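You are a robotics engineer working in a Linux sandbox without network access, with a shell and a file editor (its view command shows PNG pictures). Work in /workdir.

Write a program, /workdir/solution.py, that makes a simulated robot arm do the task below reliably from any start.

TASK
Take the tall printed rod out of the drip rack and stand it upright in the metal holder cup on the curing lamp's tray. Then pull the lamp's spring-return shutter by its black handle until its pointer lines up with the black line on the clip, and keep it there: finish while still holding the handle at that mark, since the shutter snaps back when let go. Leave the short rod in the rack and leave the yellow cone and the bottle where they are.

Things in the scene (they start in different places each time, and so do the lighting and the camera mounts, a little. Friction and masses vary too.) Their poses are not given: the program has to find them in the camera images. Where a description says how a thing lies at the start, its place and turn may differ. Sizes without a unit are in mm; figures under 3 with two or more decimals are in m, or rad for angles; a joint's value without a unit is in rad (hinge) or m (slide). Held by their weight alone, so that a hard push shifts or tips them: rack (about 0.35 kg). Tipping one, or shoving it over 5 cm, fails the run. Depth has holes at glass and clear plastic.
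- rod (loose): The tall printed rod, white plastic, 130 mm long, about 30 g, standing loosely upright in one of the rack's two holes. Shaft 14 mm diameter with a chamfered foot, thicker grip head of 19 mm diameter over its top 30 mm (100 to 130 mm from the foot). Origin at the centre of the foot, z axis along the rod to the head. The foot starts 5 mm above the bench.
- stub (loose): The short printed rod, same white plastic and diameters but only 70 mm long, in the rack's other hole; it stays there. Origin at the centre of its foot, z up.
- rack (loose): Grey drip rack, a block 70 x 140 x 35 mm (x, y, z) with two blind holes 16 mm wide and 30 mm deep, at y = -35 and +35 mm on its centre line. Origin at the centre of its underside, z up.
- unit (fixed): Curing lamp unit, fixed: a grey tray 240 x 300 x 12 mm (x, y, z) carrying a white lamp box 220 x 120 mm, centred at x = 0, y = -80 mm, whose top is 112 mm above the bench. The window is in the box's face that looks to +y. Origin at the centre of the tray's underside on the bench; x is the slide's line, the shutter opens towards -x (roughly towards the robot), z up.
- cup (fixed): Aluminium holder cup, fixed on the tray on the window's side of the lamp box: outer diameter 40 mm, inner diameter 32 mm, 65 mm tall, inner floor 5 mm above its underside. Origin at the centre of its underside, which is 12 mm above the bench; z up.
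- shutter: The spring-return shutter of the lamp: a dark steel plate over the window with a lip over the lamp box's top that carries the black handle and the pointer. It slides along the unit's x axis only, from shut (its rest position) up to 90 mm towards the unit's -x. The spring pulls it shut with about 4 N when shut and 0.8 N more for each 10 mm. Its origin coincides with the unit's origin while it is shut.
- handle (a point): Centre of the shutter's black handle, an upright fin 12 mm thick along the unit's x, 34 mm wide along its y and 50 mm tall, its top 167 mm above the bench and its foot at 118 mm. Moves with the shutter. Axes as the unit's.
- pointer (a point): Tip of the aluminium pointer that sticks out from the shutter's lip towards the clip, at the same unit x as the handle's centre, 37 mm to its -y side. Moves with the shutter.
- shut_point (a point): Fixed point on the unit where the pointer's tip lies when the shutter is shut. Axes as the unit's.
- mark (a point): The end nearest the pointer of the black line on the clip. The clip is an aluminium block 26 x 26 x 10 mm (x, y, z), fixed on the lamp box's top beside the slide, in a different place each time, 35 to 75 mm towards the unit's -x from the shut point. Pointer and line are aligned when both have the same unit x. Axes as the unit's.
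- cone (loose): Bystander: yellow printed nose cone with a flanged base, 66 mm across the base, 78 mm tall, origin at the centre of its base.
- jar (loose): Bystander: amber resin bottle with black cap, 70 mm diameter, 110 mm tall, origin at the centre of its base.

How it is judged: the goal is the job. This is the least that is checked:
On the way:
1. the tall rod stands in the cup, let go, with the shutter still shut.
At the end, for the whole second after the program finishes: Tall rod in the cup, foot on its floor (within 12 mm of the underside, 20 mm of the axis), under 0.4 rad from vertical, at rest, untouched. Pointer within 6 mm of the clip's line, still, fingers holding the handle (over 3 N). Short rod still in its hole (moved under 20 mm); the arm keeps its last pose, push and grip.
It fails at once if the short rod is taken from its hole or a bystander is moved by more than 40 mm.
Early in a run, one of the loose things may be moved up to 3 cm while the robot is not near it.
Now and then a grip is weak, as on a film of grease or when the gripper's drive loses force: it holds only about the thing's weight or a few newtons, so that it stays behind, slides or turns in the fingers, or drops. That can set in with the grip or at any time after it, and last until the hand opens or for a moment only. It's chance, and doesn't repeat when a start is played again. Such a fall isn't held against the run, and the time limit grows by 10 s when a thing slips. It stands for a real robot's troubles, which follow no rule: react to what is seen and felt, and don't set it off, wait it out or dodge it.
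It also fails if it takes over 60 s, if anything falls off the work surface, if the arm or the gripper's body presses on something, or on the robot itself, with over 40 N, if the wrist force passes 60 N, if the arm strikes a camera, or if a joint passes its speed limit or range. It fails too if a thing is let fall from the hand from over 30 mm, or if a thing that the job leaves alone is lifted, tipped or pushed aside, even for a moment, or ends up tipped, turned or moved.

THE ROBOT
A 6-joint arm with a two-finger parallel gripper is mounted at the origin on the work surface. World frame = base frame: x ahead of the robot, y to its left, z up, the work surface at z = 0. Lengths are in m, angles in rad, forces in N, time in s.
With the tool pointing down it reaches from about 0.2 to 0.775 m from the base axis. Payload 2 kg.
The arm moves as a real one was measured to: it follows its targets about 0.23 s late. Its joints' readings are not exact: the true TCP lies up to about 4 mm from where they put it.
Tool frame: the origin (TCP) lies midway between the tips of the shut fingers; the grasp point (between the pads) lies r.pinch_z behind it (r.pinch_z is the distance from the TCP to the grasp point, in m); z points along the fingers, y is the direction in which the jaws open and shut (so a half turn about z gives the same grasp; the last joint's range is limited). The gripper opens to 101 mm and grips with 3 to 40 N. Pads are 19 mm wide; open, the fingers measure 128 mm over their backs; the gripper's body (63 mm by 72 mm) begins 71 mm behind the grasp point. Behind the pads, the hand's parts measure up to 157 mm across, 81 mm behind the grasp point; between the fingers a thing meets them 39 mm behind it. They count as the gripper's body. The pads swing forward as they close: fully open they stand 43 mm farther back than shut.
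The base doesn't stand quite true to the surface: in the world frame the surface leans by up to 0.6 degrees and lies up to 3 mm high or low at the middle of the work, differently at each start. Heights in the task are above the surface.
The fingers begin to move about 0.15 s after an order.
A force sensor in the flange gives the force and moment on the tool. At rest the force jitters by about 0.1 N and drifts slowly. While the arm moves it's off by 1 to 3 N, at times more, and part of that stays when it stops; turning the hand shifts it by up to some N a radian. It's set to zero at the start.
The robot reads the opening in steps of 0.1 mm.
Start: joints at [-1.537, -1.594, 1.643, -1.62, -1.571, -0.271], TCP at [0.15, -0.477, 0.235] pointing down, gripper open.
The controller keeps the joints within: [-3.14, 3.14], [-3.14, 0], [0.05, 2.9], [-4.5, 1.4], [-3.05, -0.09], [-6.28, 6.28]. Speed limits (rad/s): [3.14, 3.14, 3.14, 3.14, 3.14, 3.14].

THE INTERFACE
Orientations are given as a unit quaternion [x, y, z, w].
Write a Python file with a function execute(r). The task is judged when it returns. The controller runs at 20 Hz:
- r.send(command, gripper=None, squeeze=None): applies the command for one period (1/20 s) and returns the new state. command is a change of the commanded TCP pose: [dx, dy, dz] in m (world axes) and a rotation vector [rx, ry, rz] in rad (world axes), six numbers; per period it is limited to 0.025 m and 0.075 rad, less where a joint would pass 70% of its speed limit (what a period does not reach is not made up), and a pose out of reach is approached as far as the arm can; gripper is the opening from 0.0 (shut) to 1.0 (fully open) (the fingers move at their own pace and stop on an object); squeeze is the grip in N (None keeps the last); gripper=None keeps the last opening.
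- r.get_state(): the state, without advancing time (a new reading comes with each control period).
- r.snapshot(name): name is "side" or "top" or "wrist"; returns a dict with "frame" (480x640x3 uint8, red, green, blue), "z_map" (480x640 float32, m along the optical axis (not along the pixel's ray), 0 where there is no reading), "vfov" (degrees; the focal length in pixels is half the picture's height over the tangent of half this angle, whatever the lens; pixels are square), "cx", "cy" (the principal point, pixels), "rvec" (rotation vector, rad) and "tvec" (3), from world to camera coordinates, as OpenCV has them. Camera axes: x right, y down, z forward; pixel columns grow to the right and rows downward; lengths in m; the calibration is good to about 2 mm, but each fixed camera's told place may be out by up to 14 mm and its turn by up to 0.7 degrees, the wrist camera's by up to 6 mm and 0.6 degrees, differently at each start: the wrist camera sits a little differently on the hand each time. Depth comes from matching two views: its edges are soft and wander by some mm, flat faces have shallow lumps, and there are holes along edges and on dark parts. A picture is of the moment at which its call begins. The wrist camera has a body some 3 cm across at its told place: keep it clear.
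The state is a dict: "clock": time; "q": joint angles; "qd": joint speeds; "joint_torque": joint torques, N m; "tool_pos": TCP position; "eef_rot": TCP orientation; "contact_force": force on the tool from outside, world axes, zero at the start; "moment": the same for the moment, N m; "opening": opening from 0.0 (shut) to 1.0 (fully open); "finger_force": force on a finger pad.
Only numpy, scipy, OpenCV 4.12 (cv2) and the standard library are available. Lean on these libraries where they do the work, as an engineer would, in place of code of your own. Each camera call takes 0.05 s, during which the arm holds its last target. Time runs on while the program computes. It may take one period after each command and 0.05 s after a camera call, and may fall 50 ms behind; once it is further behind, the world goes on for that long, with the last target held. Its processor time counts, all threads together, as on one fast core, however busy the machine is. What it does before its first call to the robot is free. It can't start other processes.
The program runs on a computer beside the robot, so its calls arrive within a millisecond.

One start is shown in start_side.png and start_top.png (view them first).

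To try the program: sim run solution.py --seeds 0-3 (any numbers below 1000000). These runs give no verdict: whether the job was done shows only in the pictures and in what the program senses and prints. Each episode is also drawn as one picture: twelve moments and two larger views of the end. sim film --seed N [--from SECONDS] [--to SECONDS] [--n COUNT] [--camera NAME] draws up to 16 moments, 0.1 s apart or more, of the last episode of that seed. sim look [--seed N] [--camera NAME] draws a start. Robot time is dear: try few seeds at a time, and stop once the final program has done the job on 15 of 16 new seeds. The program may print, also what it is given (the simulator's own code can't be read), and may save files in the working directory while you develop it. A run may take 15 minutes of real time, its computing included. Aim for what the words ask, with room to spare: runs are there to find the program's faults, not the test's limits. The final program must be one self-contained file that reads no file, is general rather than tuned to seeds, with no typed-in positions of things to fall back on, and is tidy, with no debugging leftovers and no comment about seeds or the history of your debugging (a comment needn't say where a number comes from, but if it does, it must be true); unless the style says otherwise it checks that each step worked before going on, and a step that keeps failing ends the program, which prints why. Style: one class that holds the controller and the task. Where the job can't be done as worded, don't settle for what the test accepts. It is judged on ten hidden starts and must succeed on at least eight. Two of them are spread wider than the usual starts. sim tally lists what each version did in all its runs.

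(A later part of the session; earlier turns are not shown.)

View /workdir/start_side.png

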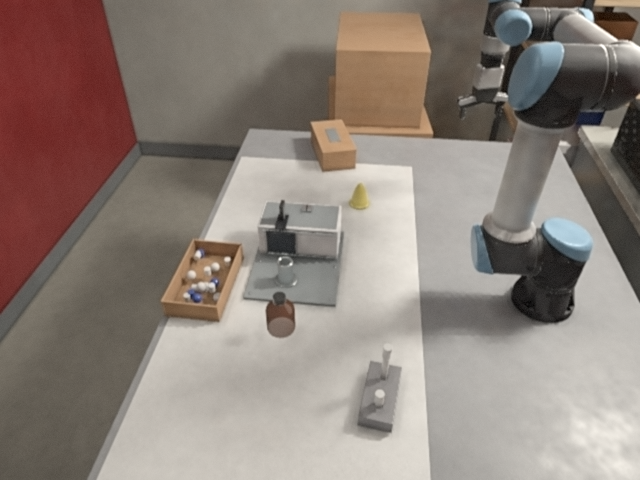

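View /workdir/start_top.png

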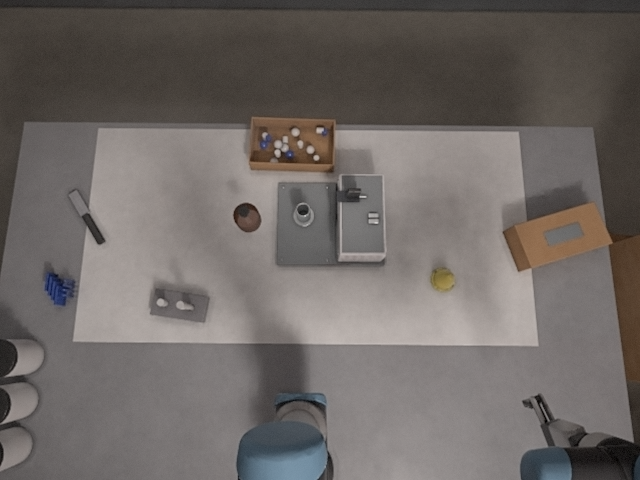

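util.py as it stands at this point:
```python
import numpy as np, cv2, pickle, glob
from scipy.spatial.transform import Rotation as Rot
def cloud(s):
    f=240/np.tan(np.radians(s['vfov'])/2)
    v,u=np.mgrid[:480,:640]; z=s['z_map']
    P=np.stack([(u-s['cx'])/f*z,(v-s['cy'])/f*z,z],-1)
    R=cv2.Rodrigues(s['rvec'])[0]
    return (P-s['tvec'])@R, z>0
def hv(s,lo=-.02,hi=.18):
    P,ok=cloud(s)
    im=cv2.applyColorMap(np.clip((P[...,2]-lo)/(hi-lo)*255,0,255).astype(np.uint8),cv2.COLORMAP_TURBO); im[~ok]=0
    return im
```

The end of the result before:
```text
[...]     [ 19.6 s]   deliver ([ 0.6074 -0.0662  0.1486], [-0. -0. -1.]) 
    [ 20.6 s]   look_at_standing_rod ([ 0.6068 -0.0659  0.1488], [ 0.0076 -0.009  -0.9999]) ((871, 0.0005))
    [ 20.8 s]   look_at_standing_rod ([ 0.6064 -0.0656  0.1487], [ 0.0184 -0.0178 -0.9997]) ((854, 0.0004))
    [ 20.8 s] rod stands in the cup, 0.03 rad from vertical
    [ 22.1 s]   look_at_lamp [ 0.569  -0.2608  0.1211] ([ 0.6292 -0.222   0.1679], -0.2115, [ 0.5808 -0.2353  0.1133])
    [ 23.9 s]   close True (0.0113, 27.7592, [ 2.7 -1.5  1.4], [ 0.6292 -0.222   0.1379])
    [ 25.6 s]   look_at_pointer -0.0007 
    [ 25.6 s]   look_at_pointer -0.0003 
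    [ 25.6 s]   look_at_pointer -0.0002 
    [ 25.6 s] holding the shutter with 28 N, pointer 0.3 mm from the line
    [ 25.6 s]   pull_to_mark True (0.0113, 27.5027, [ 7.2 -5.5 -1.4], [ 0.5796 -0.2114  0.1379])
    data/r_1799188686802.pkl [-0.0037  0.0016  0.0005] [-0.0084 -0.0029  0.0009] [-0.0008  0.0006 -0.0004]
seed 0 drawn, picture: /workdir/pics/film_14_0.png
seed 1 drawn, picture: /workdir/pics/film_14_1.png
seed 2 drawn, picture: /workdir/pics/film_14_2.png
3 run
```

View /workdir/pics/film_14_0.png

```bash
cd /workdir; cat > last.py <<'E'
from util import *
import sys
ims=[]
for f in sorted(glob.glob('data/r_*'))[-int(sys.argv[1]):]:
  log,shots,calls=pickle.load(open(f,'rb'))
  ims.append(cv2.resize(shots[-1][2]['frame'][130:330,210:390,::-1],None,fx=2,fy=2))
while len(ims)%4: ims.append(ims[0]*0)
cv2.imwrite('pics/a.png',np.vstack([np.hstack(ims[i:i+4]) for i in range(0,len(ims),4)]))
E
python3 last.py 3
cat > lg.py <<'E'
import pickle,sys
log,_,_=pickle.load(open(sys.argv[1],'rb'))
for s in log:
  if float(sys.argv[2])<=s['clock']<=float(sys.argv[3]): print(round(s['clock'],2),round(s['opening']*101,1),round(s['finger_force'],1),s['contact_force'].round(1),s['tool_pos'].round(4))
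E
python3 lg.py data/r_1799188686802.pkl 16.9 18.8
```

View /workdir/pics/a.png

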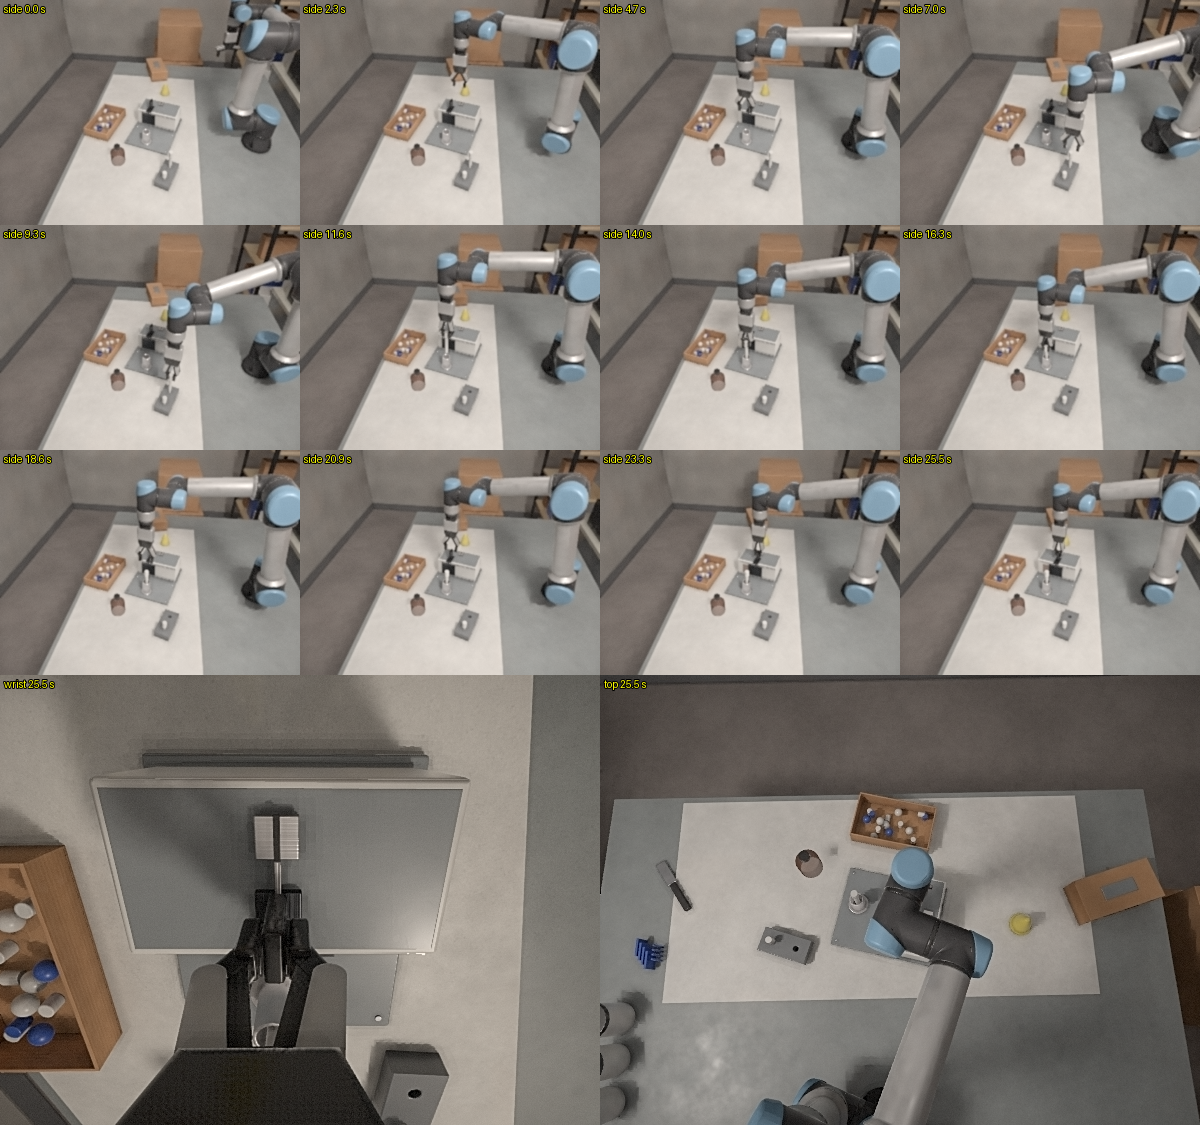

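```text
16.9 17.3 18.4 [-0.6 -1.   0.6] [ 0.6074 -0.0655  0.1238]
16.95 17.3 18.4 [-0.4 -0.9 -0.1] [ 0.6074 -0.0655  0.1236]
17.0 17.3 18.4 [-0.3 -1.2 -0.2] [ 0.6074 -0.0655  0.1235]
17.05 17.3 18.4 [-0.5 -0.8 -0.1] [ 0.6074 -0.0655  0.1234]
17.1 17.3 18.4 [-0.4 -0.6 -0.2] [ 0.6074 -0.0655  0.1233]
17.15 17.3 18.4 [-0.6 -0.5 -0.1] [ 0.6074 -0.0655  0.1233]
17.2 17.3 18.4 [-0.4 -0.8 -0.1] [ 0.6074 -0.0655  0.1233]
17.25 17.3 18.4 [-0.3 -0.7 -0.2] [ 0.6074 -0.0655  0.1232]
17.3 17.3 18.4 [-0.6 -0.7 -0. ] [ 0.6074 -0.0655  0.123 ]
17.35 17.3 18.4 [-0.4 -0.2 -0. ] [ 0.6074 -0.0655  0.1228]
17.4 17.3 18.4 [-0.7 -0.5 -0.2] [ 0.6074 -0.0655  0.1225]
17.45 17.3 18.4 [-0.3 -0.6 -0.5] [ 0.6074 -0.0655  0.1222]
17.5 17.3 18.4 [-0.1 -0.9 -0.5] [ 0.6074 -0.0655  0.1219]
17.55 17.3 18.4 [-0.4 -0.5 -0.2] [ 0.6074 -0.0655  0.1216]
17.6 17.3 18.4 [-0.  -0.8  0.1] [ 0.6074 -0.0655  0.1212]
17.65 17.3 18.4 [-0.2 -1.   0. ] [ 0.6074 -0.0655  0.1209]
17.7 17.3 18.4 [-0.3 -0.9 -0.5] [ 0.6074 -0.0655  0.1206]
17.75 17.3 18.4 [-0.7 -0.7 -0.7] [ 0.6074 -0.0655  0.1202]
17.8 17.3 18.4 [-0.4 -0.9  0.1] [ 0.6074 -0.0655  0.1199]
17.85 17.3 18.4 [-0.4 -0.7  0.1] [ 0.6074 -0.0655  0.1195]
17.9 17.3 18.4 [-0.8 -0.7  0. ] [ 0.6074 -0.0655  0.1192]
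17.95 17.4 18.5 [-0.8 -0.8  2.9] [ 0.6074 -0.0655  0.1189]
18.0 17.4 18.4 [-0.5 -0.8  2.9] [ 0.6075 -0.0656  0.1187]
18.05 17.4 18.4 [-0.3 -0.7  3. ] [ 0.6075 -0.0656  0.1184]
18.1 17.4 18.0 [-0.4 -0.3  2. ] [ 0.6075 -0.0656  0.118 ]
18.15 17.4 17.9 [-0.4 -0.6  2.3] [ 0.6075 -0.0656  0.1177]
18.2 17.4 18.0 [-0.4 -0.7  3.1] [ 0.6076 -0.0656  0.1173]
18.25 17.4 18.3 [-0.2 -0.3  3.4] [ 0.6076 -0.0656  0.117 ]
18.3 17.4 18.5 [-0.3 -0.3  3.4] [ 0.6076 -0.0656  0.1167]
18.35 17.4 18.7 [-0.1 -0.7  2.9] [ 0.6076 -0.0656  0.1164]
18.4 17.4 18.6 [-0.1 -0.3  1.3] [ 0.6076 -0.0656  0.1165]
18.45 17.4 18.4 [-0.2 -0.3  0.3] [ 0.6075 -0.0656  0.1165]
18.5 17.4 18.4 [-0.5  0.1  0. ] [ 0.6075 -0.0656  0.1166]
18.55 17.4 18.4 [-0.6 -0.  -0.2] [ 0.6075 -0.0656  0.1167]
18.6 17.4 18.4 [-0.3 -0.3 -0.2] [ 0.6075 -0.0656  0.1168]
18.65 17.4 18.4 [-0.3 -0.2  0.2] [ 0.6075 -0.0656  0.1168]
18.7 17.4 18.4 [-0.4 -0.7  0.2] [ 0.6075 -0.0656  0.1169]
18.75 22.5 0.0 [-0.3 -0.6  0.4] [ 0.6075 -0.0656  0.1169]
18.8 28.8 0.0 [-0.3 -0.4  0.5] [ 0.6076 -0.0656  0.117 ]
```

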